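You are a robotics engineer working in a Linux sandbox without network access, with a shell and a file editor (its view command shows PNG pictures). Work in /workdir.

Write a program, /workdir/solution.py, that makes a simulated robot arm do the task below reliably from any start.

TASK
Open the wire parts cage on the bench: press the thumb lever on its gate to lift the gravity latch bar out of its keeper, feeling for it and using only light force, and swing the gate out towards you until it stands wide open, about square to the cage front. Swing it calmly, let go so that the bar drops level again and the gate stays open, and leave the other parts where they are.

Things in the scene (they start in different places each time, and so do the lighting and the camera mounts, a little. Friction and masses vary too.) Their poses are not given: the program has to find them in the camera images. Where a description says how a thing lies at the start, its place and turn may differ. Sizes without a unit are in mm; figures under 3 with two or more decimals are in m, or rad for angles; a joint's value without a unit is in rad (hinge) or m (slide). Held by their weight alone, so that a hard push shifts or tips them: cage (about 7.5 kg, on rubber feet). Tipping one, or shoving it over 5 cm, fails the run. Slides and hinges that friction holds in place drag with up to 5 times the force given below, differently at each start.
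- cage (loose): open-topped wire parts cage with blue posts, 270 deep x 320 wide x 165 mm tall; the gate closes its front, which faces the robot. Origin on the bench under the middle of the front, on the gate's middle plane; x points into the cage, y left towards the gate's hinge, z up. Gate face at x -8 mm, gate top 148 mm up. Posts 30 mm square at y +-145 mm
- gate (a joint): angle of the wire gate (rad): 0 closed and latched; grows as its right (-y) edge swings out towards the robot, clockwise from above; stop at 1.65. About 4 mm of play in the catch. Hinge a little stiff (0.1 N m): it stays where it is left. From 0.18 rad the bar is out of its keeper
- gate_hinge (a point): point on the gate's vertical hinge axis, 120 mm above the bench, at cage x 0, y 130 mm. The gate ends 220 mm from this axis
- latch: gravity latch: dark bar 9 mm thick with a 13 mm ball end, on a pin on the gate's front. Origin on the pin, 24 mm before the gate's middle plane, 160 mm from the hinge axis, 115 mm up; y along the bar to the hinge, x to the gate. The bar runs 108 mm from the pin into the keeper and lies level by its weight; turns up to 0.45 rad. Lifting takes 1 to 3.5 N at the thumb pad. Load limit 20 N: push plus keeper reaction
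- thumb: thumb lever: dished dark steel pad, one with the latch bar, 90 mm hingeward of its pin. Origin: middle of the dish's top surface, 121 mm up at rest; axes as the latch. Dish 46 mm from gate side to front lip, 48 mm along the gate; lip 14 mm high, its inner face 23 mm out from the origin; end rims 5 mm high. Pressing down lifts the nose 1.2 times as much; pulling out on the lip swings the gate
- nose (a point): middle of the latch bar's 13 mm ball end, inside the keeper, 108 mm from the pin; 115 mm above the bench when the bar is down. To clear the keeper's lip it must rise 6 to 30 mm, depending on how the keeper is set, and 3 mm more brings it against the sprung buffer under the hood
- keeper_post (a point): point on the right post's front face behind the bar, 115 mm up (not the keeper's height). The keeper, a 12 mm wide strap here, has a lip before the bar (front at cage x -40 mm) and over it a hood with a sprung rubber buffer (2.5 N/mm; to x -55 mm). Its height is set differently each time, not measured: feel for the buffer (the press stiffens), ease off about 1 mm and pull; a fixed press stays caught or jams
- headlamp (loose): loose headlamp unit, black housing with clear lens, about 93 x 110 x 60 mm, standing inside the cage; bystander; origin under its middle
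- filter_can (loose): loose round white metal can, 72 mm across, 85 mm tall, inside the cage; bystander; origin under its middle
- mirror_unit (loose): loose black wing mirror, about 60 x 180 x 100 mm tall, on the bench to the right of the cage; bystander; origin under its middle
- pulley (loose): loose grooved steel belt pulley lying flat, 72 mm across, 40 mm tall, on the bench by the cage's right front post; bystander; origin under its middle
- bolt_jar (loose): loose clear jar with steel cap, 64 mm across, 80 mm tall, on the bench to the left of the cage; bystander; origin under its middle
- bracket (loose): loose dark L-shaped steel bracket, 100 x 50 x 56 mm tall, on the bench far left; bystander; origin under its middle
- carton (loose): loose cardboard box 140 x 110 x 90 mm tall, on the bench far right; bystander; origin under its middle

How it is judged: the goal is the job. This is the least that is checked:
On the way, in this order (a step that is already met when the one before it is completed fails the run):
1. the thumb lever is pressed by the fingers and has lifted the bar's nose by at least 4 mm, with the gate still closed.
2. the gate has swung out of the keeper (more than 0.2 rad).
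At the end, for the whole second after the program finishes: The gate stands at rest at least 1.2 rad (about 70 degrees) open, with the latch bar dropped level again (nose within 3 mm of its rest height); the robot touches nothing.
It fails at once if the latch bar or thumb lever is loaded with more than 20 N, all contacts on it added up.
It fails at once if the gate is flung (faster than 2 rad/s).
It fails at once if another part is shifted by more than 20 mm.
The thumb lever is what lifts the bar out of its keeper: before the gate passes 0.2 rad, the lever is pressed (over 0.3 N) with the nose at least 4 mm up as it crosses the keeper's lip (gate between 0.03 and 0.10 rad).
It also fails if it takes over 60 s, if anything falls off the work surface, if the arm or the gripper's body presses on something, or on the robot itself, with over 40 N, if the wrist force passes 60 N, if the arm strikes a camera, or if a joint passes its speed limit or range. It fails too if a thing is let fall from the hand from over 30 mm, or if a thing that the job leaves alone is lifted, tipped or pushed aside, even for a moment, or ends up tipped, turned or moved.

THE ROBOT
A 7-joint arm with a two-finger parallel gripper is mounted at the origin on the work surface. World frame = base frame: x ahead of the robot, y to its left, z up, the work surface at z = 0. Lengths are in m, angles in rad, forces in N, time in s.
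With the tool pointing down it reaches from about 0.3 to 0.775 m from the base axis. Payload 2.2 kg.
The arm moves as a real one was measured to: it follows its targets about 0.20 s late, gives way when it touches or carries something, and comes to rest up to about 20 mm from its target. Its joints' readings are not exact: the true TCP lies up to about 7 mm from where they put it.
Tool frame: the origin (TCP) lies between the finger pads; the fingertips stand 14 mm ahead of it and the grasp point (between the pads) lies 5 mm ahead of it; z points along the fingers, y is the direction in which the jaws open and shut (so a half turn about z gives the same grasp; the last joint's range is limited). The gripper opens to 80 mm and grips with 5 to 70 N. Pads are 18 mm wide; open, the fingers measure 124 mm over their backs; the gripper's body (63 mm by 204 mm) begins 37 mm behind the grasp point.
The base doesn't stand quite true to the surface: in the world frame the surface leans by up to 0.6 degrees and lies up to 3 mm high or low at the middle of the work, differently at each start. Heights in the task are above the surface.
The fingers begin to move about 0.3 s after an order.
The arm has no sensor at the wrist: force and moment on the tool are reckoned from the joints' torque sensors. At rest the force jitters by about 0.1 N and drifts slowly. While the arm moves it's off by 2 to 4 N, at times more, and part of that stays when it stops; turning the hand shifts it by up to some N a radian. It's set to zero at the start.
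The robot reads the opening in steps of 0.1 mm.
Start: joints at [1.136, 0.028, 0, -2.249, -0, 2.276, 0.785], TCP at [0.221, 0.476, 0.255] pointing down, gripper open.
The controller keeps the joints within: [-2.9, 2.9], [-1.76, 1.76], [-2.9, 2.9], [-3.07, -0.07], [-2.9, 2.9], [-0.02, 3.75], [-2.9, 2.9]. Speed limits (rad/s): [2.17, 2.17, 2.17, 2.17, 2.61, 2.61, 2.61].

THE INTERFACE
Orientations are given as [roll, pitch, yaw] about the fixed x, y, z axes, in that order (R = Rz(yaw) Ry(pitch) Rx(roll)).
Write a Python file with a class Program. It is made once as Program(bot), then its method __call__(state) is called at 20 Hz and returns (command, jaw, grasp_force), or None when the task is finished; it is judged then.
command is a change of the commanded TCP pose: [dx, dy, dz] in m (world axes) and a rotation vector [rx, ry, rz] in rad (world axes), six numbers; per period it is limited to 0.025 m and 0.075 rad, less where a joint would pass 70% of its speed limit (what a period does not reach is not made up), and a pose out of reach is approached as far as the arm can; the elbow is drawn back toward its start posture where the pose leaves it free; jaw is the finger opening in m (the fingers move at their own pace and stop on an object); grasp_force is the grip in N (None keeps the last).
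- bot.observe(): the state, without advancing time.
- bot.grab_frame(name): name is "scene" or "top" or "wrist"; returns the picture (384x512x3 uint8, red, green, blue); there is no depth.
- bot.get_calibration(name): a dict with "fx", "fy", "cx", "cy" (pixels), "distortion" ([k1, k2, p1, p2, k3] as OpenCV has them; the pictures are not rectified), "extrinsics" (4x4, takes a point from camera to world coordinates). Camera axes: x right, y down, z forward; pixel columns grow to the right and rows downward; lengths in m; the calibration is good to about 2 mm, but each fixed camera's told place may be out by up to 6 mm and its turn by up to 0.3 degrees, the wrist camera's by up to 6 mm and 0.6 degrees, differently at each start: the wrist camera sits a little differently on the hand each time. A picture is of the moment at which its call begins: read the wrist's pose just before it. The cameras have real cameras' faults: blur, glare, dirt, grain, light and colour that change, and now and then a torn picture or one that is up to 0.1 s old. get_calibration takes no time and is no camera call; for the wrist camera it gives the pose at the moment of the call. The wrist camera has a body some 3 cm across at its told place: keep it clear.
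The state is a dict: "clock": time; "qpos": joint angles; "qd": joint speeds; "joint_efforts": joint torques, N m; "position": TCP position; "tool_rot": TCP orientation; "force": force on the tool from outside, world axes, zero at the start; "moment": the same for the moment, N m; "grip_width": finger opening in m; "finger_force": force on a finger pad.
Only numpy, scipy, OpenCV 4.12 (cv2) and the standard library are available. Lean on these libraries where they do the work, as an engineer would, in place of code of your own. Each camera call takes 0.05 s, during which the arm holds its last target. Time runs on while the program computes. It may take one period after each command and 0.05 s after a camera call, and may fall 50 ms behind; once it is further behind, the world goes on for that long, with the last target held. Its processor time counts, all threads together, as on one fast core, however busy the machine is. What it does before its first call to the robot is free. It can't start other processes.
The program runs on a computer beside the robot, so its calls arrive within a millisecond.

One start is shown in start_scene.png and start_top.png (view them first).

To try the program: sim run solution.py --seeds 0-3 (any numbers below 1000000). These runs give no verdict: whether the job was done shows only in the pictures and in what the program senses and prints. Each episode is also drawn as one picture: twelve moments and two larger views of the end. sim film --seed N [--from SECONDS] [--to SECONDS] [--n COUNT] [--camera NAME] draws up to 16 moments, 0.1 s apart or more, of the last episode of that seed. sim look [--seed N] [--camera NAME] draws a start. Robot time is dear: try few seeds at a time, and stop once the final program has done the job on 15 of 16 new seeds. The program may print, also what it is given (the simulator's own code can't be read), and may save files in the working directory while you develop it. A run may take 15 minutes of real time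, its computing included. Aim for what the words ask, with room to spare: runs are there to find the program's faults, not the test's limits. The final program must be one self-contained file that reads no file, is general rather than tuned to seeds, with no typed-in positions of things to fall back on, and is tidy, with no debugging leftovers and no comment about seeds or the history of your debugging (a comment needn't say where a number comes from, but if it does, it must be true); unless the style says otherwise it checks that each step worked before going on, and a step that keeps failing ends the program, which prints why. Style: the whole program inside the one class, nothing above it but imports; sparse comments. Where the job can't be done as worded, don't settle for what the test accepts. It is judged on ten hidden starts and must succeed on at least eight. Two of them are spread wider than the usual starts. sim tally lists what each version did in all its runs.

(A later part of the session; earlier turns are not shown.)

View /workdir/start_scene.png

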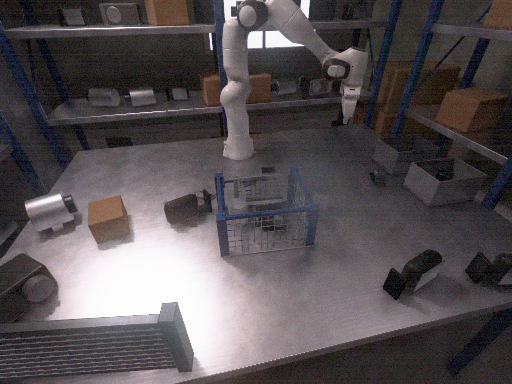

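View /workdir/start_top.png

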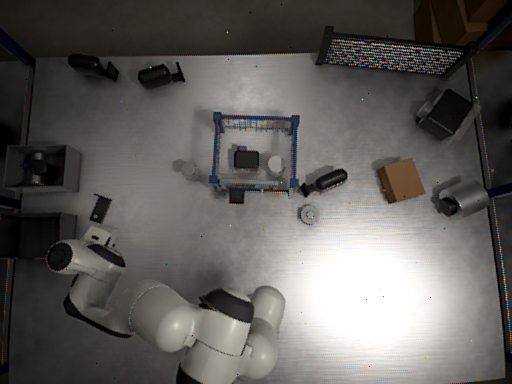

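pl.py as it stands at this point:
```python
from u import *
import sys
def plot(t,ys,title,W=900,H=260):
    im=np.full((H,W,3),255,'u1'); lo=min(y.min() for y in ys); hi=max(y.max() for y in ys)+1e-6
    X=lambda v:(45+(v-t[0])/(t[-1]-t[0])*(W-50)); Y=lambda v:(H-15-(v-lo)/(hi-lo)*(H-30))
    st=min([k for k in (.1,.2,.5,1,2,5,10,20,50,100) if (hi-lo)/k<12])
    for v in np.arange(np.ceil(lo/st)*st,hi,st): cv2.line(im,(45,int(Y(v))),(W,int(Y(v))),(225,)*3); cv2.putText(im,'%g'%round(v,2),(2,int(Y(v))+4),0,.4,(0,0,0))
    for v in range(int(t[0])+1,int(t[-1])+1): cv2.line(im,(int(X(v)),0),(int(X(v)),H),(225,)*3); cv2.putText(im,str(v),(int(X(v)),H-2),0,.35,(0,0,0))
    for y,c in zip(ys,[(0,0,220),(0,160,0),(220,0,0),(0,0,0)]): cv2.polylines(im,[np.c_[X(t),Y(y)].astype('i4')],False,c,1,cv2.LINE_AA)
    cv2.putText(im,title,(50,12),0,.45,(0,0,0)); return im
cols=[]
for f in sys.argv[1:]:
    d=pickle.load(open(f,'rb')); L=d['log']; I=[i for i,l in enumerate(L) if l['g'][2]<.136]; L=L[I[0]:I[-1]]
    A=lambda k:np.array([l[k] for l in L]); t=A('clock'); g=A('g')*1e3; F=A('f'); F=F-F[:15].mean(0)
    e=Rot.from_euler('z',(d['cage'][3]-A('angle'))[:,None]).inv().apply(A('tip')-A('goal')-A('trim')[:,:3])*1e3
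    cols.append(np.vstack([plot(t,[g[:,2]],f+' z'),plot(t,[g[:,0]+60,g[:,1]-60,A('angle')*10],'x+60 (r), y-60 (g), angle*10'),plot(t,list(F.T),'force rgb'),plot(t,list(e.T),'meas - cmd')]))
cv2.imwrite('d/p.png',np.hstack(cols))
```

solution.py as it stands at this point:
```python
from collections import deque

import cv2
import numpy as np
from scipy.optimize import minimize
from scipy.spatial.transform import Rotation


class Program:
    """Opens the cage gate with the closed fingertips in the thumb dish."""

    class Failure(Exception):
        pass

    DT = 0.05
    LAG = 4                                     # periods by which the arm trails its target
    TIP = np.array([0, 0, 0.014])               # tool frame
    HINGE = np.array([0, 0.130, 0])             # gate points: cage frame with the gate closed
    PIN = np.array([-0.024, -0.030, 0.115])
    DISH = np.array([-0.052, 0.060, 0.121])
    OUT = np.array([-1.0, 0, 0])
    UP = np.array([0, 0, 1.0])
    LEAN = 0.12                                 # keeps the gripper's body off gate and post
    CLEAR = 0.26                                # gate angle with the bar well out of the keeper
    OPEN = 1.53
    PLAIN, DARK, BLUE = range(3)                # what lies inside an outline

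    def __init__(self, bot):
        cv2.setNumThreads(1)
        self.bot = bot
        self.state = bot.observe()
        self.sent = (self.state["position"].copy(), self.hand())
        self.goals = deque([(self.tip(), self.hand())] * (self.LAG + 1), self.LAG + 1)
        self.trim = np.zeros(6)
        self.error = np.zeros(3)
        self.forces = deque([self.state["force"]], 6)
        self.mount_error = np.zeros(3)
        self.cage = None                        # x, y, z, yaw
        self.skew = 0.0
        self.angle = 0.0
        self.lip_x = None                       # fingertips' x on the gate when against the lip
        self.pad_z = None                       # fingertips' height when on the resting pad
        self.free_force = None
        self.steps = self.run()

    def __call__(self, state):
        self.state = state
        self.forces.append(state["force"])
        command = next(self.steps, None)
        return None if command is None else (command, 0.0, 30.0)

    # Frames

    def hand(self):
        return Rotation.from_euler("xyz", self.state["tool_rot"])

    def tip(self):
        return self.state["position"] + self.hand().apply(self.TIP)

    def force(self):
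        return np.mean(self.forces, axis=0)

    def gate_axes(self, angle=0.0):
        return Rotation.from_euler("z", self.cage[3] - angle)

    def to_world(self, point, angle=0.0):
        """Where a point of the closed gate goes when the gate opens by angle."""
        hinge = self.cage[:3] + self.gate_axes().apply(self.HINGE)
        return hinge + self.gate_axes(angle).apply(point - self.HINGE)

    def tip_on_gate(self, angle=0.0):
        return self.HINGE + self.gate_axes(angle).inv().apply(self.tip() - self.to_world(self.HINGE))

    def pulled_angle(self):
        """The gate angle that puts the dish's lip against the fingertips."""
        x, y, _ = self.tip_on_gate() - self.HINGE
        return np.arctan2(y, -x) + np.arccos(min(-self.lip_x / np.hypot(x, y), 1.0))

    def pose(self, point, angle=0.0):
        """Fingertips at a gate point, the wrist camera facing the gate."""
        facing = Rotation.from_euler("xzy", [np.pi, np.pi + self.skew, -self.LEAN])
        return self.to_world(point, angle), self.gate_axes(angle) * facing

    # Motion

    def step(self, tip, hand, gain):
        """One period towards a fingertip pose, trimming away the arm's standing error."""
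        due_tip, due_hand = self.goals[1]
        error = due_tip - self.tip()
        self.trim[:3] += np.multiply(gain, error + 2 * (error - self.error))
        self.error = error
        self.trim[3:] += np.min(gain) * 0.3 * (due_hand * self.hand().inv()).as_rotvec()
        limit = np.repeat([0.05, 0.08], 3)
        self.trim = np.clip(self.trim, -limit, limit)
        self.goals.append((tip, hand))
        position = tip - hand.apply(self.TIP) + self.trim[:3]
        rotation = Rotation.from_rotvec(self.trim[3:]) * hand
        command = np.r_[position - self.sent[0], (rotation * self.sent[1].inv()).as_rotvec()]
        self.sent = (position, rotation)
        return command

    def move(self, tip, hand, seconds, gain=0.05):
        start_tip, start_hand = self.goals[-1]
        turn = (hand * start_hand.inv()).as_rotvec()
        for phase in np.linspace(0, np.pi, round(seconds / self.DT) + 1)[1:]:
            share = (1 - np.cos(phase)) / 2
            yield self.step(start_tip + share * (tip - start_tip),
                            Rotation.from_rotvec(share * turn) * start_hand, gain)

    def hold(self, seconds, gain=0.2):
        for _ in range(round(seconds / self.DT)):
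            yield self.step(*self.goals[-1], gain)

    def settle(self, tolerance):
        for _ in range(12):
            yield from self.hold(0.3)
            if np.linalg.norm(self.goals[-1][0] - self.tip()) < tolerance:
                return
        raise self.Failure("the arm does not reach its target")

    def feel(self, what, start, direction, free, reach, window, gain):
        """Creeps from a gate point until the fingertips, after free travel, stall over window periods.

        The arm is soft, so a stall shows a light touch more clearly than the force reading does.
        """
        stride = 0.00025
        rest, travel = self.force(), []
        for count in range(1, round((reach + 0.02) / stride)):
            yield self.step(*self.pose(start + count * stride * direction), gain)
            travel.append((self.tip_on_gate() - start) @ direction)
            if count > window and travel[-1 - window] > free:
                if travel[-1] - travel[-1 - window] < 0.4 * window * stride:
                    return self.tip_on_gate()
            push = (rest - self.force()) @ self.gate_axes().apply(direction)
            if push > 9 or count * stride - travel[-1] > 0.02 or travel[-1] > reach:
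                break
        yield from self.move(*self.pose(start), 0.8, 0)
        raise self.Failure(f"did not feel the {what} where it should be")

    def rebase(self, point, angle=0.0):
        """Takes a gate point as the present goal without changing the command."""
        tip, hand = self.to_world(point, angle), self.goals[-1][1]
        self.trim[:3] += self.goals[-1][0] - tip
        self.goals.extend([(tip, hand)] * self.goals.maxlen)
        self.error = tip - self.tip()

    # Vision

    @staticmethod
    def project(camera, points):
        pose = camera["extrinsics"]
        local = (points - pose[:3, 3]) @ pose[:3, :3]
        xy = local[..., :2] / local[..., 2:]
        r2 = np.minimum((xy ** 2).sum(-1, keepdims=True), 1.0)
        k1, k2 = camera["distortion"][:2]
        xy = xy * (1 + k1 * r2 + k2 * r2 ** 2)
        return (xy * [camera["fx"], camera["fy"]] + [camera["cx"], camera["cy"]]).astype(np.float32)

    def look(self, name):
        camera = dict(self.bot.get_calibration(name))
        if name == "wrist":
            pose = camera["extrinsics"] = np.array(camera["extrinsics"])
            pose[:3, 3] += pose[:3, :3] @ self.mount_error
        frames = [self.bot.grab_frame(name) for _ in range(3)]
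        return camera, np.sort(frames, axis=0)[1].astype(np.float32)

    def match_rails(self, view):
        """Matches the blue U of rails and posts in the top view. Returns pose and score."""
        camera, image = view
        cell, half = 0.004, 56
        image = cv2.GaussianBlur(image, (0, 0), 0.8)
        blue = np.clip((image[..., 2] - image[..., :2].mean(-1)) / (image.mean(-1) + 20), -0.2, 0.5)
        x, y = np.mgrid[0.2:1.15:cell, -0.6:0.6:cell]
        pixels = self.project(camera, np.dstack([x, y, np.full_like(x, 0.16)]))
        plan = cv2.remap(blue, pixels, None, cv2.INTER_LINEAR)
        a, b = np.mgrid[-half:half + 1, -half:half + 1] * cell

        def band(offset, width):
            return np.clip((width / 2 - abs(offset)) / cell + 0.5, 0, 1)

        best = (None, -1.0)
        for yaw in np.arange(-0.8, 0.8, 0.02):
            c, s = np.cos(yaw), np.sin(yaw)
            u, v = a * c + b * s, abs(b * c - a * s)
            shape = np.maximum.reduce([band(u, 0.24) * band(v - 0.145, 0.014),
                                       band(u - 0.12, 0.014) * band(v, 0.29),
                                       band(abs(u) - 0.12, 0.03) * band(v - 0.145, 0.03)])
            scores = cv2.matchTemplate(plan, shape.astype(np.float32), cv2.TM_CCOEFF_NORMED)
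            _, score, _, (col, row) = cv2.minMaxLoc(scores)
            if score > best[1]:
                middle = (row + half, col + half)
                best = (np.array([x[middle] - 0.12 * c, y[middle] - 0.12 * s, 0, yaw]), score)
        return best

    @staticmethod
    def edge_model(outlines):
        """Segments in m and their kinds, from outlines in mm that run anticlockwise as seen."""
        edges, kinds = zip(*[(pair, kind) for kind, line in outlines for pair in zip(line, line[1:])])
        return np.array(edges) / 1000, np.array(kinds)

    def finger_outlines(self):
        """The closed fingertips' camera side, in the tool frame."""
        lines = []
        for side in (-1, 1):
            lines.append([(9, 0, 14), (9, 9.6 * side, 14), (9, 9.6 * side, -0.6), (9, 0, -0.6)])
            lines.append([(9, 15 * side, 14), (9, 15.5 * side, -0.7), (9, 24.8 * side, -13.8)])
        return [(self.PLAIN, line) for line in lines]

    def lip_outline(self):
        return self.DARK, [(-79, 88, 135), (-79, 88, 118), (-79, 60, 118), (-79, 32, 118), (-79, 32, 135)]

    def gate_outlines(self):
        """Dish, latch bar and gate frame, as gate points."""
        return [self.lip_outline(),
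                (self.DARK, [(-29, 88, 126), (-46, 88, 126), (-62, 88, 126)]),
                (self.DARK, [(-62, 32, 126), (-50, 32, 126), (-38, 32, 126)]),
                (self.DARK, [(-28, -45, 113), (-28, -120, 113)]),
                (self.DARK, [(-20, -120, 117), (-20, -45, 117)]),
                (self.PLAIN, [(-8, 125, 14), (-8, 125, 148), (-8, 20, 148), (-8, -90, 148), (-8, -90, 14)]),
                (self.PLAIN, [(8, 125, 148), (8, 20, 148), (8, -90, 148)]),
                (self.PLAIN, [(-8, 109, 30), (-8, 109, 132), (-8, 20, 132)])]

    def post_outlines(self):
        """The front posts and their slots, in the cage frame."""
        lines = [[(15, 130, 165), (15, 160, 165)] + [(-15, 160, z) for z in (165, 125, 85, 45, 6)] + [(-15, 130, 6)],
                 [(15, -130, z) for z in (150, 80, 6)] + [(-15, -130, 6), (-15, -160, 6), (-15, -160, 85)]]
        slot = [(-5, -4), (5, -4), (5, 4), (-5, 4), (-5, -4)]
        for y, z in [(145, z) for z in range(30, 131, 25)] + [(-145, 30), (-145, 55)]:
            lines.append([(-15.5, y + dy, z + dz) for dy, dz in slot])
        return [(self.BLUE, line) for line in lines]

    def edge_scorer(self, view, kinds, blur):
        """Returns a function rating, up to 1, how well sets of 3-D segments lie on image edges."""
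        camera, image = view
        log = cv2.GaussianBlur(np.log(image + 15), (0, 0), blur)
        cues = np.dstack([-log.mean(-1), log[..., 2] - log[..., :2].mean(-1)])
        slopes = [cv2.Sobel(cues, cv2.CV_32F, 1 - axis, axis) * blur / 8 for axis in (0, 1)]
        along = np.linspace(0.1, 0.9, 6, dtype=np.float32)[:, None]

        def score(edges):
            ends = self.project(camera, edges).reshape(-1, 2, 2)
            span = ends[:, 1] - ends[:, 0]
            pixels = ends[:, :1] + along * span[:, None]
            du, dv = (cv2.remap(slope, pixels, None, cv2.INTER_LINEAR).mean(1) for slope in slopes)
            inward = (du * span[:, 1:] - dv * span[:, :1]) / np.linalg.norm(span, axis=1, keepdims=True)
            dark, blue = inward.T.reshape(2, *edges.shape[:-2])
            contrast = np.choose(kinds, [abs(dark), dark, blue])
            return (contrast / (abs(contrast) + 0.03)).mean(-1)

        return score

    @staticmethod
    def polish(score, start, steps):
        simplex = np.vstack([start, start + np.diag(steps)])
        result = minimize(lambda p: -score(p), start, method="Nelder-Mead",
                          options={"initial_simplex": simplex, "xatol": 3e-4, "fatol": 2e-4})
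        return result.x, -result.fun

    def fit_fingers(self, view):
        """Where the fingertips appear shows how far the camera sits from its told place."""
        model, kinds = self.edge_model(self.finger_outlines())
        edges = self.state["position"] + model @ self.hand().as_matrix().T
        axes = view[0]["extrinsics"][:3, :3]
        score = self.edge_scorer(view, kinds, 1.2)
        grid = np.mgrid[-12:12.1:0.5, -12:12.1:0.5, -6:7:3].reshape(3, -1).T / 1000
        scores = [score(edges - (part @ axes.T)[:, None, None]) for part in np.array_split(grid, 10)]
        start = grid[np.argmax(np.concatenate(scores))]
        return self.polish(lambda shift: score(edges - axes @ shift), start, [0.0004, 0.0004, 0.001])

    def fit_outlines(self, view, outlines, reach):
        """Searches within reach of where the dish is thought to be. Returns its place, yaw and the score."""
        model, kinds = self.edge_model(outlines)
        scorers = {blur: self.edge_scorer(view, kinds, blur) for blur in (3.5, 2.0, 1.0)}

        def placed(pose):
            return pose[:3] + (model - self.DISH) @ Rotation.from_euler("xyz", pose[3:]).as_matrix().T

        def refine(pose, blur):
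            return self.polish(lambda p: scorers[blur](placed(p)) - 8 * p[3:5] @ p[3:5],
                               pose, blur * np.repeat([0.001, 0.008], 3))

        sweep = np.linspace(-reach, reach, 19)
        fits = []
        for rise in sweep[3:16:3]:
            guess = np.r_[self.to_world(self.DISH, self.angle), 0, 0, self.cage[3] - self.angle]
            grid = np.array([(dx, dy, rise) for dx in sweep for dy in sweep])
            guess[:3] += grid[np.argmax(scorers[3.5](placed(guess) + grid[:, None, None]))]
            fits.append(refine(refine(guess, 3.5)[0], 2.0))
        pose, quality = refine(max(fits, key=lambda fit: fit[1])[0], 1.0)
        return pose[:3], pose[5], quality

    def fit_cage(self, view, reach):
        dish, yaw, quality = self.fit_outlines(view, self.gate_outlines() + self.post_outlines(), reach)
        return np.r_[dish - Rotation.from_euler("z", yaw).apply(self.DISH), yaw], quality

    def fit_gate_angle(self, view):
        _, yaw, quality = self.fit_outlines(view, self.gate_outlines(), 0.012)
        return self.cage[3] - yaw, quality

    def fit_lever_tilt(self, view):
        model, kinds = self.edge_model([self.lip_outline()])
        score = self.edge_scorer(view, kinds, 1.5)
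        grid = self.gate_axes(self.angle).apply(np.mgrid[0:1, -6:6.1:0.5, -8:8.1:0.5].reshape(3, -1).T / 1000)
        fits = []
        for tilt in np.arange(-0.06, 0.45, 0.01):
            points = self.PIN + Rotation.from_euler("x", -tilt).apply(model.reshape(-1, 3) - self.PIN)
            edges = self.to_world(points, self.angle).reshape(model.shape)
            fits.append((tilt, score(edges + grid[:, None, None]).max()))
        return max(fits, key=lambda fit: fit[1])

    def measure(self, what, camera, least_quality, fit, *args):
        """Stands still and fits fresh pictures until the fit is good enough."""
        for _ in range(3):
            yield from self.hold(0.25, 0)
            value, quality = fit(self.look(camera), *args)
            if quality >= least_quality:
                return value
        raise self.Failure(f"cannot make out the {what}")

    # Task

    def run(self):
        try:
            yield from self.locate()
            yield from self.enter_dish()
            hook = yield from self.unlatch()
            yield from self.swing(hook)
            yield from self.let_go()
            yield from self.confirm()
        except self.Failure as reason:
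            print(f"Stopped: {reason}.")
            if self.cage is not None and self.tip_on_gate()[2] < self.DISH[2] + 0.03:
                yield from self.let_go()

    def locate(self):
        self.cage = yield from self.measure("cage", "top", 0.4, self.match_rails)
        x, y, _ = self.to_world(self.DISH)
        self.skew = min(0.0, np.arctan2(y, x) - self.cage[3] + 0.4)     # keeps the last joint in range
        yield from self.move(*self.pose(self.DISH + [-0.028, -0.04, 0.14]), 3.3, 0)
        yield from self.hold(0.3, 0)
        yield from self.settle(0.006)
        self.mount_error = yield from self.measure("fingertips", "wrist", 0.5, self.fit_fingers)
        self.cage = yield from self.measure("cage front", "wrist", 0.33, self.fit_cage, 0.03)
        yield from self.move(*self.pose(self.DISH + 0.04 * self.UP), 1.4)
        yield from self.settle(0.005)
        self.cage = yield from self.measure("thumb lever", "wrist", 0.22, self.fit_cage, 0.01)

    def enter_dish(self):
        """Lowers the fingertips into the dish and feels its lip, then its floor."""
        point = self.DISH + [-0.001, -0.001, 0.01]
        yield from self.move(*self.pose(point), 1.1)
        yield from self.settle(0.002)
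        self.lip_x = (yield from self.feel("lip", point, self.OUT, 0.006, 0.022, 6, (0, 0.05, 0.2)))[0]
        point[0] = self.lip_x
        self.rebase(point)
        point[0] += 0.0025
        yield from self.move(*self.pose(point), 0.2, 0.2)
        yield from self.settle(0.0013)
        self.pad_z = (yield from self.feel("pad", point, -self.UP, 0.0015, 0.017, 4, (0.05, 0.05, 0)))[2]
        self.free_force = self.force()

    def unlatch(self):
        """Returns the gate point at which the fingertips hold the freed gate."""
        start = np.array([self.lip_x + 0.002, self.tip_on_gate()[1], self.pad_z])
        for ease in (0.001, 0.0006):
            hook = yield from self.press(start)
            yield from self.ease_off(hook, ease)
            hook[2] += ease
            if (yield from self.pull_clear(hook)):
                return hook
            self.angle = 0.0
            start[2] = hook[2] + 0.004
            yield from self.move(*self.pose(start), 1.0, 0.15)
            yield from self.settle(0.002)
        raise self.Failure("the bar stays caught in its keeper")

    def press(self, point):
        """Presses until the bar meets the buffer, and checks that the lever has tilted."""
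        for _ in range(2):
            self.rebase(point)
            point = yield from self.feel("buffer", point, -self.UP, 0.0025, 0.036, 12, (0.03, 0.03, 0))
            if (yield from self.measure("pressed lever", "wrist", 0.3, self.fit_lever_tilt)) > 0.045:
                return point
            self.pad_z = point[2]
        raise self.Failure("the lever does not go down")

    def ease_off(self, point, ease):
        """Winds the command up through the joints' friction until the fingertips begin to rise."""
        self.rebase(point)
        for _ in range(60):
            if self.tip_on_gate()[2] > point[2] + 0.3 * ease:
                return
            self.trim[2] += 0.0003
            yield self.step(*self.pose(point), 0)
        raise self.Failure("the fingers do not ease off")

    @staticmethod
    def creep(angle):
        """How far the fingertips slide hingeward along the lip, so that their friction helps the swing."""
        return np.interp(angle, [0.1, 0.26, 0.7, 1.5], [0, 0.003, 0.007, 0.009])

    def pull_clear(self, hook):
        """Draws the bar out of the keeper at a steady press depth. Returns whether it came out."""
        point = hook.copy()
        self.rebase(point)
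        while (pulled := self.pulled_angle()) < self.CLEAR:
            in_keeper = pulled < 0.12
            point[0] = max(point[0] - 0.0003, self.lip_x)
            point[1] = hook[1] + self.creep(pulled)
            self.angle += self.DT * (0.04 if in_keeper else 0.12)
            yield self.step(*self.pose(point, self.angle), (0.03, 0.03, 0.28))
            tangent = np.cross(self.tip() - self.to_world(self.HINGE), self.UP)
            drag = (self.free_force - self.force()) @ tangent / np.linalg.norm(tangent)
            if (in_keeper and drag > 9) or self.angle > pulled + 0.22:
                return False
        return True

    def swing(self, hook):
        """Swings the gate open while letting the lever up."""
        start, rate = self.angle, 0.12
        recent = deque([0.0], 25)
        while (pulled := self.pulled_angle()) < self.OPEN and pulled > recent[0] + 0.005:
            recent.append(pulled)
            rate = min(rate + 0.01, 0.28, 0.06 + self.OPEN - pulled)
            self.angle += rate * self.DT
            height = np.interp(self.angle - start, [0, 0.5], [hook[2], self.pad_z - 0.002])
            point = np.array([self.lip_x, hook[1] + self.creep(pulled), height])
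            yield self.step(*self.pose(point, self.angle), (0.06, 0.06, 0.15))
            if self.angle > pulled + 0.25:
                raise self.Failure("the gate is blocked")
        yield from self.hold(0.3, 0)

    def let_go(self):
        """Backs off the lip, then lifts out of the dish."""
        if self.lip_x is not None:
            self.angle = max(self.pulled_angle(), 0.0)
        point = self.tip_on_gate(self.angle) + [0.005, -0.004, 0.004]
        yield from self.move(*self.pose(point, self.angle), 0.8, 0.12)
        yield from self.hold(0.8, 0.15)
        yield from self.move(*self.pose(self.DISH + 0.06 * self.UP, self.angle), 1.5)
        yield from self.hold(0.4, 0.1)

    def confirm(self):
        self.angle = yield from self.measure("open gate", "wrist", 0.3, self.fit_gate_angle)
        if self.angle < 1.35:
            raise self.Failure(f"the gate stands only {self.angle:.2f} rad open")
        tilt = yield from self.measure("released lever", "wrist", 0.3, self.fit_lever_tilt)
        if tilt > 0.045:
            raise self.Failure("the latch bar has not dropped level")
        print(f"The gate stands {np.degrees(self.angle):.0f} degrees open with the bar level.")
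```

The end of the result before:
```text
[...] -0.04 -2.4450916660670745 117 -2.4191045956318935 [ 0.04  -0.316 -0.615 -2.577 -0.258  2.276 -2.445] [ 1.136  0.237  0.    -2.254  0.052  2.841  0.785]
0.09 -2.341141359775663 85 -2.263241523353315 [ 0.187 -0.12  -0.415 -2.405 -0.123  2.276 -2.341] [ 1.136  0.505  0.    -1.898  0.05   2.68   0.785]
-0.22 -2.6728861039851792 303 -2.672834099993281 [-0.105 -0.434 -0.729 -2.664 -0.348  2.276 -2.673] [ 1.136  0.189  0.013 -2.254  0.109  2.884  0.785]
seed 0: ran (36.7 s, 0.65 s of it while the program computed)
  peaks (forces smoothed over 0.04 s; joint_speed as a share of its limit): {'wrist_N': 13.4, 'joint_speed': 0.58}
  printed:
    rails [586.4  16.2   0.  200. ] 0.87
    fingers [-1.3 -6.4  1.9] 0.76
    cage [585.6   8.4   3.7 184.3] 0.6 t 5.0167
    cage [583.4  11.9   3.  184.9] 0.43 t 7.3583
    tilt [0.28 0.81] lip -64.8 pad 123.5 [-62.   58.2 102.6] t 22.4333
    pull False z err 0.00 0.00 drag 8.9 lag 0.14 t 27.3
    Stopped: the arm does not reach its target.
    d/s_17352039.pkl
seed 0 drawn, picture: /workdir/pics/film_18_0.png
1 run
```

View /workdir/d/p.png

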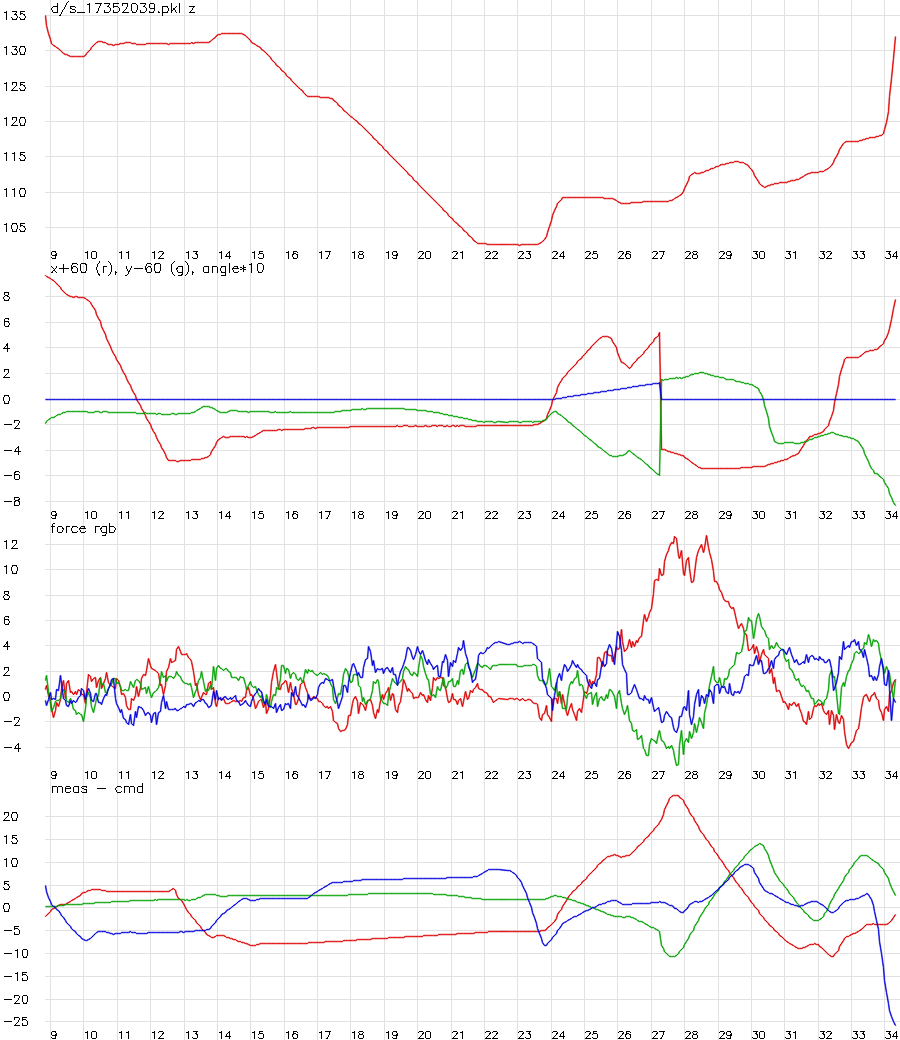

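```bash
cd /workdir; python3 - <<'E'
s=open('solution.py').read()
def rep(a,b):
    global s
    assert a in s,a; s=s.replace(a,b)
rep("min(0.0, np.arctan2(y, x) - self.cage[3] + 0.4)     #","min(0.0, 1.3 * (np.arctan2(y, x) - self.cage[3] + 0.34))    #")
rep('''            self.angle = 0.0
            start[2] = hook[2] + 0.004
            yield from self.move(*self.pose(start), 1.0, 0.15)
            yield from self.settle(0.002)
''','''            start[2] = hook[2] + 0.004
            yield from self.move(*self.pose(start), 0.5, (0.03, 0.03, 0.2))
            yield from self.hold(0.7, (0.03, 0.03, 0.2))
''')
rep('''        self.rebase(point)
        while (pulled := self.pulled_angle()) < self.CLEAR:
            in_keeper = pulled < 0.12
''','''        self.rebase(point)
        slack_trim = self.trim[:3].copy()
        while (pulled := self.pulled_angle()) < self.CLEAR:
''')
rep("0.04 if in_keeper else","0.04 if pulled < 0.12 else")
rep('''            if (in_keeper and drag > 9) or self.angle > pulled + 0.22:
                return False
''','''            if drag > (8.5 if pulled < 0.04 else 13) or self.angle > pulled + 0.2:
                self.angle = 0.0
                self.adopt_goal(self.goals[-1][0] + self.trim[:3] - slack_trim)
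                yield from self.move(*self.pose(hook), 0.8, 0)
                return False
''')
rep('''    def rebase(self, point, angle=0.0):
        """Takes a gate point as the present goal without changing the command."""
        tip, hand = self.to_world(point, angle), self.goals[-1][1]
''','''    def adopt_goal(self, tip):
        """Takes a fingertip position as the present goal without changing the command."""
        hand = self.goals[-1][1]
''')
rep("self.rebase(point)","self.adopt_goal(self.to_world(point))")
rep("pulled + 0.25","pulled + 0.2")
rep('''        point = self.tip_on_gate(self.angle) + [0.005''','''        self.adopt_goal(self.tip())
        point = self.tip_on_gate(self.angle) + [0.005''')
open('solution.py','w').write(s)
E
sed -i 's/f0=s.force()/f0=s.free_force/' dbg.txt
cat solution.py dbg.txt - > probe.py <<'E'
    first=True
    def press(s,p):
        h=yield from super().press(p)
        if s.first:
            s.first=False; s.adopt_goal(s.tip()); h[2]+=.005; yield from s.move(*s.pose(h),1.2,(0,0,.25))
        return h
E
sim run probe.py --seeds 0;  python3 pl.py $(ls -tr d/s_*|tail -1)
```

View /workdir/d/p.png

```bash
cd /workdir; cat solution.py
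```

```text
seed 0: ran (52.93 s, 0.92 s of it while the program computed)
  peaks (forces smoothed over 0.04 s; joint_speed as a share of its limit): {'wrist_N': 8.53, 'joint_speed': 0.58}
  printed:
    rails [586.4  16.2   0.  200. ] 0.87
    fingers [-1.3 -6.4  1.9] 0.76
    cage [585.6   8.4   3.7 184.3] 0.6 t 5.0167
    cage [583.4  11.9   3.  184.9] 0.43 t 7.3583
    tilt [0.28 0.81] lip -64.8 pad 123.5 [-62.   58.2 102.6] t 22.4333
    pull False z err 0.00 0.00 drag 10.2 lag 0.14 t 28.0417
    tilt [0.26 0.75] lip -64.8 pad 123.5 [-62.   59.3 102.3] t 34.3917
    pull True z err -0.11 0.16 drag 4.5 lag 0.10 t 41.4917
    gate [1.533 0.544] pulled 1.546
    tilt [0.02 0.86] lip -64.8 pad 123.5 [-52.5  59.4 182.2] t 51.3833
    The gate stands 88 degrees open with the bar level.
    d/s_17471796.pkl
seed 0 drawn, picture: /workdir/pics/film_19_0.png
1 run
```

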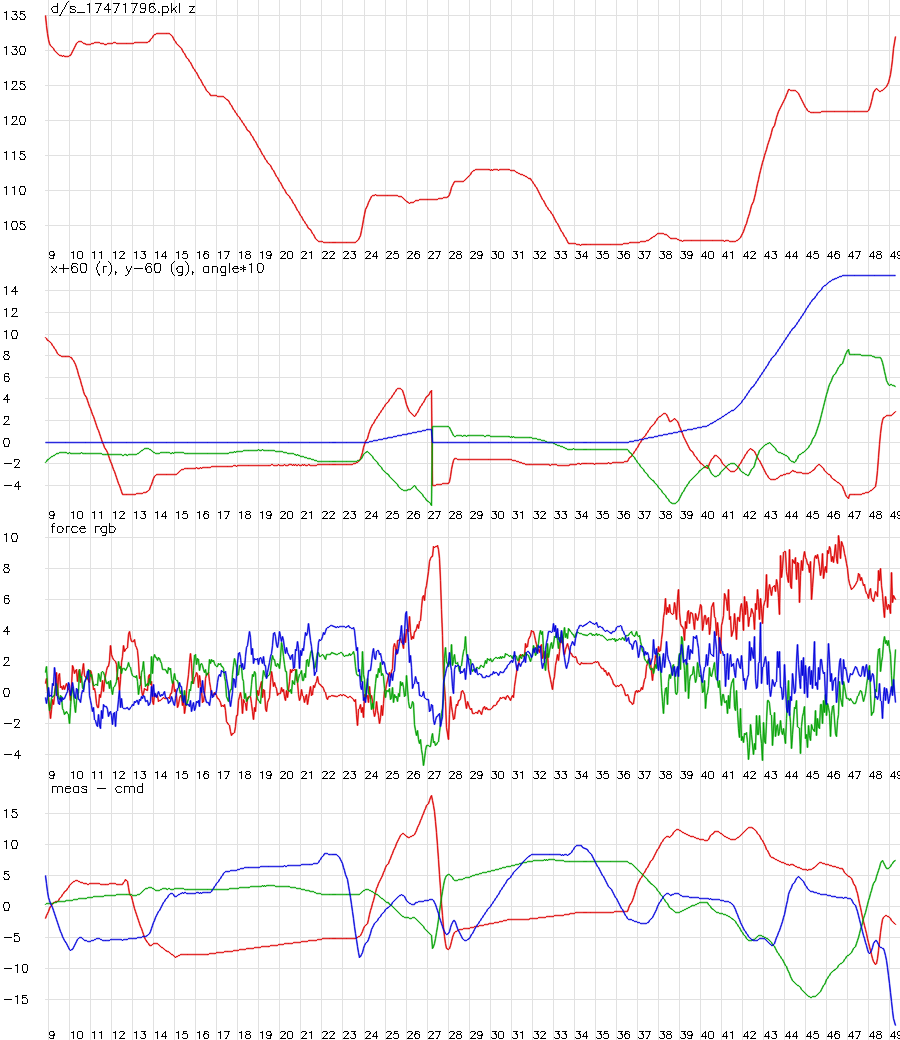

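```text
from collections import deque

import cv2
import numpy as np
from scipy.optimize import minimize
from scipy.spatial.transform import Rotation


class Program:
    """Opens the cage gate with the closed fingertips in the thumb dish."""

    class Failure(Exception):
        pass

    DT = 0.05
    LAG = 4                                     # periods by which the arm trails its target
    TIP = np.array([0, 0, 0.014])               # tool frame
    HINGE = np.array([0, 0.130, 0])             # gate points: cage frame with the gate closed
    PIN = np.array([-0.024, -0.030, 0.115])
    DISH = np.array([-0.052, 0.060, 0.121])
    OUT = np.array([-1.0, 0, 0])
    UP = np.array([0, 0, 1.0])
    LEAN = 0.12                                 # keeps the gripper's body off gate and post
    CLEAR = 0.26                                # gate angle with the bar well out of the keeper
    OPEN = 1.53
    PLAIN, DARK, BLUE = range(3)                # what lies inside an outline

    def __init__(self, bot):
        cv2.setNumThreads(1)
        self.bot = bot
        self.state = bot.observe()
        self.sent = (self.state["position"].copy(), self.hand())
        self.goals = deque([(self.tip(), self.hand())] * (self.LAG + 1), self.LAG + 1)
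        self.trim = np.zeros(6)
        self.error = np.zeros(3)
        self.forces = deque([self.state["force"]], 6)
        self.mount_error = np.zeros(3)
        self.cage = None                        # x, y, z, yaw
        self.skew = 0.0
        self.angle = 0.0
        self.lip_x = None                       # fingertips' x on the gate when against the lip
        self.pad_z = None                       # fingertips' height when on the resting pad
        self.free_force = None
        self.steps = self.run()

    def __call__(self, state):
        self.state = state
        self.forces.append(state["force"])
        command = next(self.steps, None)
        return None if command is None else (command, 0.0, 30.0)

    # Frames

    def hand(self):
        return Rotation.from_euler("xyz", self.state["tool_rot"])

    def tip(self):
        return self.state["position"] + self.hand().apply(self.TIP)

    def force(self):
        return np.mean(self.forces, axis=0)

    def gate_axes(self, angle=0.0):
        return Rotation.from_euler("z", self.cage[3] - angle)

    def to_world(self, point, angle=0.0):
        """Where a point of the closed gate goes when the gate opens by angle."""
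        hinge = self.cage[:3] + self.gate_axes().apply(self.HINGE)
        return hinge + self.gate_axes(angle).apply(point - self.HINGE)

    def tip_on_gate(self, angle=0.0):
        return self.HINGE + self.gate_axes(angle).inv().apply(self.tip() - self.to_world(self.HINGE))

    def pulled_angle(self):
        """The gate angle that puts the dish's lip against the fingertips."""
        x, y, _ = self.tip_on_gate() - self.HINGE
        return np.arctan2(y, -x) + np.arccos(min(-self.lip_x / np.hypot(x, y), 1.0))

    def pose(self, point, angle=0.0):
        """Fingertips at a gate point, the wrist camera facing the gate."""
        facing = Rotation.from_euler("xzy", [np.pi, np.pi + self.skew, -self.LEAN])
        return self.to_world(point, angle), self.gate_axes(angle) * facing

    # Motion

    def step(self, tip, hand, gain):
        """One period towards a fingertip pose, trimming away the arm's standing error."""
        due_tip, due_hand = self.goals[1]
        error = due_tip - self.tip()
        self.trim[:3] += np.multiply(gain, error + 2 * (error - self.error))
        self.error = error
        self.trim[3:] += np.min(gain) * 0.3 * (due_hand * self.hand().inv()).as_rotvec()
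        limit = np.repeat([0.05, 0.08], 3)
        self.trim = np.clip(self.trim, -limit, limit)
        self.goals.append((tip, hand))
        position = tip - hand.apply(self.TIP) + self.trim[:3]
        rotation = Rotation.from_rotvec(self.trim[3:]) * hand
        command = np.r_[position - self.sent[0], (rotation * self.sent[1].inv()).as_rotvec()]
        self.sent = (position, rotation)
        return command

    def move(self, tip, hand, seconds, gain=0.05):
        start_tip, start_hand = self.goals[-1]
        turn = (hand * start_hand.inv()).as_rotvec()
        for phase in np.linspace(0, np.pi, round(seconds / self.DT) + 1)[1:]:
            share = (1 - np.cos(phase)) / 2
            yield self.step(start_tip + share * (tip - start_tip),
                            Rotation.from_rotvec(share * turn) * start_hand, gain)

    def hold(self, seconds, gain=0.2):
        for _ in range(round(seconds / self.DT)):
            yield self.step(*self.goals[-1], gain)

    def settle(self, tolerance):
        for _ in range(12):
            yield from self.hold(0.3)
            if np.linalg.norm(self.goals[-1][0] - self.tip()) < tolerance:
                return
        raise self.Failure("the arm does not reach its target")

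    def feel(self, what, start, direction, free, reach, window, gain):
        """Creeps from a gate point until the fingertips, after free travel, stall over window periods.

        The arm is soft, so a stall shows a light touch more clearly than the force reading does.
        """
        stride = 0.00025
        rest, travel = self.force(), []
        for count in range(1, round((reach + 0.02) / stride)):
            yield self.step(*self.pose(start + count * stride * direction), gain)
            travel.append((self.tip_on_gate() - start) @ direction)
            if count > window and travel[-1 - window] > free:
                if travel[-1] - travel[-1 - window] < 0.4 * window * stride:
                    return self.tip_on_gate()
            push = (rest - self.force()) @ self.gate_axes().apply(direction)
            if push > 9 or count * stride - travel[-1] > 0.02 or travel[-1] > reach:
                break
        yield from self.move(*self.pose(start), 0.8, 0)
        raise self.Failure(f"did not feel the {what} where it should be")

    def adopt_goal(self, tip):
        """Takes a fingertip position as the present goal without changing the command."""
        hand = self.goals[-1][1]
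        self.trim[:3] += self.goals[-1][0] - tip
        self.goals.extend([(tip, hand)] * self.goals.maxlen)
        self.error = tip - self.tip()

    # Vision

    @staticmethod
    def project(camera, points):
        pose = camera["extrinsics"]
        local = (points - pose[:3, 3]) @ pose[:3, :3]
        xy = local[..., :2] / local[..., 2:]
        r2 = np.minimum((xy ** 2).sum(-1, keepdims=True), 1.0)
        k1, k2 = camera["distortion"][:2]
        xy = xy * (1 + k1 * r2 + k2 * r2 ** 2)
        return (xy * [camera["fx"], camera["fy"]] + [camera["cx"], camera["cy"]]).astype(np.float32)

    def look(self, name):
        camera = dict(self.bot.get_calibration(name))
        if name == "wrist":
            pose = camera["extrinsics"] = np.array(camera["extrinsics"])
            pose[:3, 3] += pose[:3, :3] @ self.mount_error
        frames = [self.bot.grab_frame(name) for _ in range(3)]
        return camera, np.sort(frames, axis=0)[1].astype(np.float32)

    def match_rails(self, view):
        """Matches the blue U of rails and posts in the top view. Returns pose and score."""
        camera, image = view
        cell, half = 0.004, 56
        image = cv2.GaussianBlur(image, (0, 0), 0.8)
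        blue = np.clip((image[..., 2] - image[..., :2].mean(-1)) / (image.mean(-1) + 20), -0.2, 0.5)
        x, y = np.mgrid[0.2:1.15:cell, -0.6:0.6:cell]
        pixels = self.project(camera, np.dstack([x, y, np.full_like(x, 0.16)]))
        plan = cv2.remap(blue, pixels, None, cv2.INTER_LINEAR)
        a, b = np.mgrid[-half:half + 1, -half:half + 1] * cell

        def band(offset, width):
            return np.clip((width / 2 - abs(offset)) / cell + 0.5, 0, 1)

        best = (None, -1.0)
        for yaw in np.arange(-0.8, 0.8, 0.02):
            c, s = np.cos(yaw), np.sin(yaw)
            u, v = a * c + b * s, abs(b * c - a * s)
            shape = np.maximum.reduce([band(u, 0.24) * band(v - 0.145, 0.014),
                                       band(u - 0.12, 0.014) * band(v, 0.29),
                                       band(abs(u) - 0.12, 0.03) * band(v - 0.145, 0.03)])
            scores = cv2.matchTemplate(plan, shape.astype(np.float32), cv2.TM_CCOEFF_NORMED)
            _, score, _, (col, row) = cv2.minMaxLoc(scores)
            if score > best[1]:
                middle = (row + half, col + half)
                best = (np.array([x[middle] - 0.12 * c, y[middle] - 0.12 * s, 0, yaw]), score)
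        return best

    @staticmethod
    def edge_model(outlines):
        """Segments in m and their kinds, from outlines in mm that run anticlockwise as seen."""
        edges, kinds = zip(*[(pair, kind) for kind, line in outlines for pair in zip(line, line[1:])])
        return np.array(edges) / 1000, np.array(kinds)

    def finger_outlines(self):
        """The closed fingertips' camera side, in the tool frame."""
        lines = []
        for side in (-1, 1):
            lines.append([(9, 0, 14), (9, 9.6 * side, 14), (9, 9.6 * side, -0.6), (9, 0, -0.6)])
            lines.append([(9, 15 * side, 14), (9, 15.5 * side, -0.7), (9, 24.8 * side, -13.8)])
        return [(self.PLAIN, line) for line in lines]

    def lip_outline(self):
        return self.DARK, [(-79, 88, 135), (-79, 88, 118), (-79, 60, 118), (-79, 32, 118), (-79, 32, 135)]

    def gate_outlines(self):
        """Dish, latch bar and gate frame, as gate points."""
        return [self.lip_outline(),
                (self.DARK, [(-29, 88, 126), (-46, 88, 126), (-62, 88, 126)]),
                (self.DARK, [(-62, 32, 126), (-50, 32, 126), (-38, 32, 126)]),
                (self.DARK, [(-28, -45, 113), (-28, -120, 113)]),
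                (self.DARK, [(-20, -120, 117), (-20, -45, 117)]),
                (self.PLAIN, [(-8, 125, 14), (-8, 125, 148), (-8, 20, 148), (-8, -90, 148), (-8, -90, 14)]),
                (self.PLAIN, [(8, 125, 148), (8, 20, 148), (8, -90, 148)]),
                (self.PLAIN, [(-8, 109, 30), (-8, 109, 132), (-8, 20, 132)])]

    def post_outlines(self):
        """The front posts and their slots, in the cage frame."""
        lines = [[(15, 130, 165), (15, 160, 165)] + [(-15, 160, z) for z in (165, 125, 85, 45, 6)] + [(-15, 130, 6)],
                 [(15, -130, z) for z in (150, 80, 6)] + [(-15, -130, 6), (-15, -160, 6), (-15, -160, 85)]]
        slot = [(-5, -4), (5, -4), (5, 4), (-5, 4), (-5, -4)]
        for y, z in [(145, z) for z in range(30, 131, 25)] + [(-145, 30), (-145, 55)]:
            lines.append([(-15.5, y + dy, z + dz) for dy, dz in slot])
        return [(self.BLUE, line) for line in lines]

    def edge_scorer(self, view, kinds, blur):
        """Returns a function rating, up to 1, how well sets of 3-D segments lie on image edges."""
        camera, image = view
        log = cv2.GaussianBlur(np.log(image + 15), (0, 0), blur)
        cues = np.dstack([-log.mean(-1), log[..., 2] - log[..., :2].mean(-1)])
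        slopes = [cv2.Sobel(cues, cv2.CV_32F, 1 - axis, axis) * blur / 8 for axis in (0, 1)]
        along = np.linspace(0.1, 0.9, 6, dtype=np.float32)[:, None]

        def score(edges):
            ends = self.project(camera, edges).reshape(-1, 2, 2)
            span = ends[:, 1] - ends[:, 0]
            pixels = ends[:, :1] + along * span[:, None]
            du, dv = (cv2.remap(slope, pixels, None, cv2.INTER_LINEAR).mean(1) for slope in slopes)
            inward = (du * span[:, 1:] - dv * span[:, :1]) / np.linalg.norm(span, axis=1, keepdims=True)
            dark, blue = inward.T.reshape(2, *edges.shape[:-2])
            contrast = np.choose(kinds, [abs(dark), dark, blue])
            return (contrast / (abs(contrast) + 0.03)).mean(-1)

        return score

    @staticmethod
    def polish(score, start, steps):
        simplex = np.vstack([start, start + np.diag(steps)])
        result = minimize(lambda p: -score(p), start, method="Nelder-Mead",
                          options={"initial_simplex": simplex, "xatol": 3e-4, "fatol": 2e-4})
        return result.x, -result.fun

    def fit_fingers(self, view):
        """Where the fingertips appear shows how far the camera sits from its told place."""
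        model, kinds = self.edge_model(self.finger_outlines())
        edges = self.state["position"] + model @ self.hand().as_matrix().T
        axes = view[0]["extrinsics"][:3, :3]
        score = self.edge_scorer(view, kinds, 1.2)
        grid = np.mgrid[-12:12.1:0.5, -12:12.1:0.5, -6:7:3].reshape(3, -1).T / 1000
        scores = [score(edges - (part @ axes.T)[:, None, None]) for part in np.array_split(grid, 10)]
        start = grid[np.argmax(np.concatenate(scores))]
        return self.polish(lambda shift: score(edges - axes @ shift), start, [0.0004, 0.0004, 0.001])

    def fit_outlines(self, view, outlines, reach):
        """Searches within reach of where the dish is thought to be. Returns its place, yaw and the score."""
        model, kinds = self.edge_model(outlines)
        scorers = {blur: self.edge_scorer(view, kinds, blur) for blur in (3.5, 2.0, 1.0)}

        def placed(pose):
            return pose[:3] + (model - self.DISH) @ Rotation.from_euler("xyz", pose[3:]).as_matrix().T

        def refine(pose, blur):
            return self.polish(lambda p: scorers[blur](placed(p)) - 8 * p[3:5] @ p[3:5],
                               pose, blur * np.repeat([0.001, 0.008], 3))

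        sweep = np.linspace(-reach, reach, 19)
        fits = []
        for rise in sweep[3:16:3]:
            guess = np.r_[self.to_world(self.DISH, self.angle), 0, 0, self.cage[3] - self.angle]
            grid = np.array([(dx, dy, rise) for dx in sweep for dy in sweep])
            guess[:3] += grid[np.argmax(scorers[3.5](placed(guess) + grid[:, None, None]))]
            fits.append(refine(refine(guess, 3.5)[0], 2.0))
        pose, quality = refine(max(fits, key=lambda fit: fit[1])[0], 1.0)
        return pose[:3], pose[5], quality

    def fit_cage(self, view, reach):
        dish, yaw, quality = self.fit_outlines(view, self.gate_outlines() + self.post_outlines(), reach)
        return np.r_[dish - Rotation.from_euler("z", yaw).apply(self.DISH), yaw], quality

    def fit_gate_angle(self, view):
        _, yaw, quality = self.fit_outlines(view, self.gate_outlines(), 0.012)
        return self.cage[3] - yaw, quality

    def fit_lever_tilt(self, view):
        model, kinds = self.edge_model([self.lip_outline()])
        score = self.edge_scorer(view, kinds, 1.5)
        grid = self.gate_axes(self.angle).apply(np.mgrid[0:1, -6:6.1:0.5, -8:8.1:0.5].reshape(3, -1).T / 1000)
        fits = []
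        for tilt in np.arange(-0.06, 0.45, 0.01):
            points = self.PIN + Rotation.from_euler("x", -tilt).apply(model.reshape(-1, 3) - self.PIN)
            edges = self.to_world(points, self.angle).reshape(model.shape)
            fits.append((tilt, score(edges + grid[:, None, None]).max()))
        return max(fits, key=lambda fit: fit[1])

    def measure(self, what, camera, least_quality, fit, *args):
        """Stands still and fits fresh pictures until the fit is good enough."""
        for _ in range(3):
            yield from self.hold(0.25, 0)
            value, quality = fit(self.look(camera), *args)
            if quality >= least_quality:
                return value
        raise self.Failure(f"cannot make out the {what}")

    # Task

    def run(self):
        try:
            yield from self.locate()
            yield from self.enter_dish()
            hook = yield from self.unlatch()
            yield from self.swing(hook)
            yield from self.let_go()
            yield from self.confirm()
        except self.Failure as reason:
            print(f"Stopped: {reason}.")
            if self.cage is not None and self.tip_on_gate()[2] < self.DISH[2] + 0.03:
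                yield from self.let_go()

    def locate(self):
        self.cage = yield from self.measure("cage", "top", 0.4, self.match_rails)
        x, y, _ = self.to_world(self.DISH)
        self.skew = min(0.0, 1.3 * (np.arctan2(y, x) - self.cage[3] + 0.34))    # keeps the last joint in range
        yield from self.move(*self.pose(self.DISH + [-0.028, -0.04, 0.14]), 3.3, 0)
        yield from self.hold(0.3, 0)
        yield from self.settle(0.006)
        self.mount_error = yield from self.measure("fingertips", "wrist", 0.5, self.fit_fingers)
        self.cage = yield from self.measure("cage front", "wrist", 0.33, self.fit_cage, 0.03)
        yield from self.move(*self.pose(self.DISH + 0.04 * self.UP), 1.4)
        yield from self.settle(0.005)
        self.cage = yield from self.measure("thumb lever", "wrist", 0.22, self.fit_cage, 0.01)

    def enter_dish(self):
        """Lowers the fingertips into the dish and feels its lip, then its floor."""
        point = self.DISH + [-0.001, -0.001, 0.01]
        yield from self.move(*self.pose(point), 1.1)
        yield from self.settle(0.002)
        self.lip_x = (yield from self.feel("lip", point, self.OUT, 0.006, 0.022, 6, (0, 0.05, 0.2)))[0]
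        point[0] = self.lip_x
        self.adopt_goal(self.to_world(point))
        point[0] += 0.0025
        yield from self.move(*self.pose(point), 0.2, 0.2)
        yield from self.settle(0.0013)
        self.pad_z = (yield from self.feel("pad", point, -self.UP, 0.0015, 0.017, 4, (0.05, 0.05, 0)))[2]
        self.free_force = self.force()

    def unlatch(self):
        """Returns the gate point at which the fingertips hold the freed gate."""
        start = np.array([self.lip_x + 0.002, self.tip_on_gate()[1], self.pad_z])
        for ease in (0.001, 0.0006):
            hook = yield from self.press(start)
            yield from self.ease_off(hook, ease)
            hook[2] += ease
            if (yield from self.pull_clear(hook)):
                return hook
            start[2] = hook[2] + 0.004
            yield from self.move(*self.pose(start), 0.5, (0.03, 0.03, 0.2))
            yield from self.hold(0.7, (0.03, 0.03, 0.2))
        raise self.Failure("the bar stays caught in its keeper")

    def press(self, point):
        """Presses until the bar meets the buffer, and checks that the lever has tilted."""
        for _ in range(2):
            self.adopt_goal(self.to_world(point))
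            point = yield from self.feel("buffer", point, -self.UP, 0.0025, 0.036, 12, (0.03, 0.03, 0))
            if (yield from self.measure("pressed lever", "wrist", 0.3, self.fit_lever_tilt)) > 0.045:
                return point
            self.pad_z = point[2]
        raise self.Failure("the lever does not go down")

    def ease_off(self, point, ease):
        """Winds the command up through the joints' friction until the fingertips begin to rise."""
        self.adopt_goal(self.to_world(point))
        for _ in range(60):
            if self.tip_on_gate()[2] > point[2] + 0.3 * ease:
                return
            self.trim[2] += 0.0003
            yield self.step(*self.pose(point), 0)
        raise self.Failure("the fingers do not ease off")

    @staticmethod
    def creep(angle):
        """How far the fingertips slide hingeward along the lip, so that their friction helps the swing."""
        return np.interp(angle, [0.1, 0.26, 0.7, 1.5], [0, 0.003, 0.007, 0.009])

    def pull_clear(self, hook):
        """Draws the bar out of the keeper at a steady press depth. Returns whether it came out."""
        point = hook.copy()
        self.adopt_goal(self.to_world(point))
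        slack_trim = self.trim[:3].copy()
        while (pulled := self.pulled_angle()) < self.CLEAR:
            point[0] = max(point[0] - 0.0003, self.lip_x)
            point[1] = hook[1] + self.creep(pulled)
            self.angle += self.DT * (0.04 if pulled < 0.12 else 0.12)
            yield self.step(*self.pose(point, self.angle), (0.03, 0.03, 0.28))
            tangent = np.cross(self.tip() - self.to_world(self.HINGE), self.UP)
            drag = (self.free_force - self.force()) @ tangent / np.linalg.norm(tangent)
            if drag > (8.5 if pulled < 0.04 else 13) or self.angle > pulled + 0.2:
                self.angle = 0.0
                self.adopt_goal(self.goals[-1][0] + self.trim[:3] - slack_trim)
                yield from self.move(*self.pose(hook), 0.8, 0)
                return False
        return True

    def swing(self, hook):
        """Swings the gate open while letting the lever up."""
        start, rate = self.angle, 0.12
        recent = deque([0.0], 25)
        while (pulled := self.pulled_angle()) < self.OPEN and pulled > recent[0] + 0.005:
            recent.append(pulled)
            rate = min(rate + 0.01, 0.28, 0.06 + self.OPEN - pulled)
            self.angle += rate * self.DT
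            height = np.interp(self.angle - start, [0, 0.5], [hook[2], self.pad_z - 0.002])
            point = np.array([self.lip_x, hook[1] + self.creep(pulled), height])
            yield self.step(*self.pose(point, self.angle), (0.06, 0.06, 0.15))
            if self.angle > pulled + 0.2:
                raise self.Failure("the gate is blocked")
        yield from self.hold(0.3, 0)

    def let_go(self):
        """Backs off the lip, then lifts out of the dish."""
        if self.lip_x is not None:
            self.angle = max(self.pulled_angle(), 0.0)
        self.adopt_goal(self.tip())
        point = self.tip_on_gate(self.angle) + [0.005, -0.004, 0.004]
        yield from self.move(*self.pose(point, self.angle), 0.8, 0.12)
        yield from self.hold(0.8, 0.15)
        yield from self.move(*self.pose(self.DISH + 0.06 * self.UP, self.angle), 1.5)
        yield from self.hold(0.4, 0.1)

    def confirm(self):
        self.angle = yield from self.measure("open gate", "wrist", 0.3, self.fit_gate_angle)
        if self.angle < 1.35:
            raise self.Failure(f"the gate stands only {self.angle:.2f} rad open")
        tilt = yield from self.measure("released lever", "wrist", 0.3, self.fit_lever_tilt)
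        if tilt > 0.045:
            raise self.Failure("the latch bar has not dropped level")
        print(f"The gate stands {np.degrees(self.angle):.0f} degrees open with the bar level.")
```

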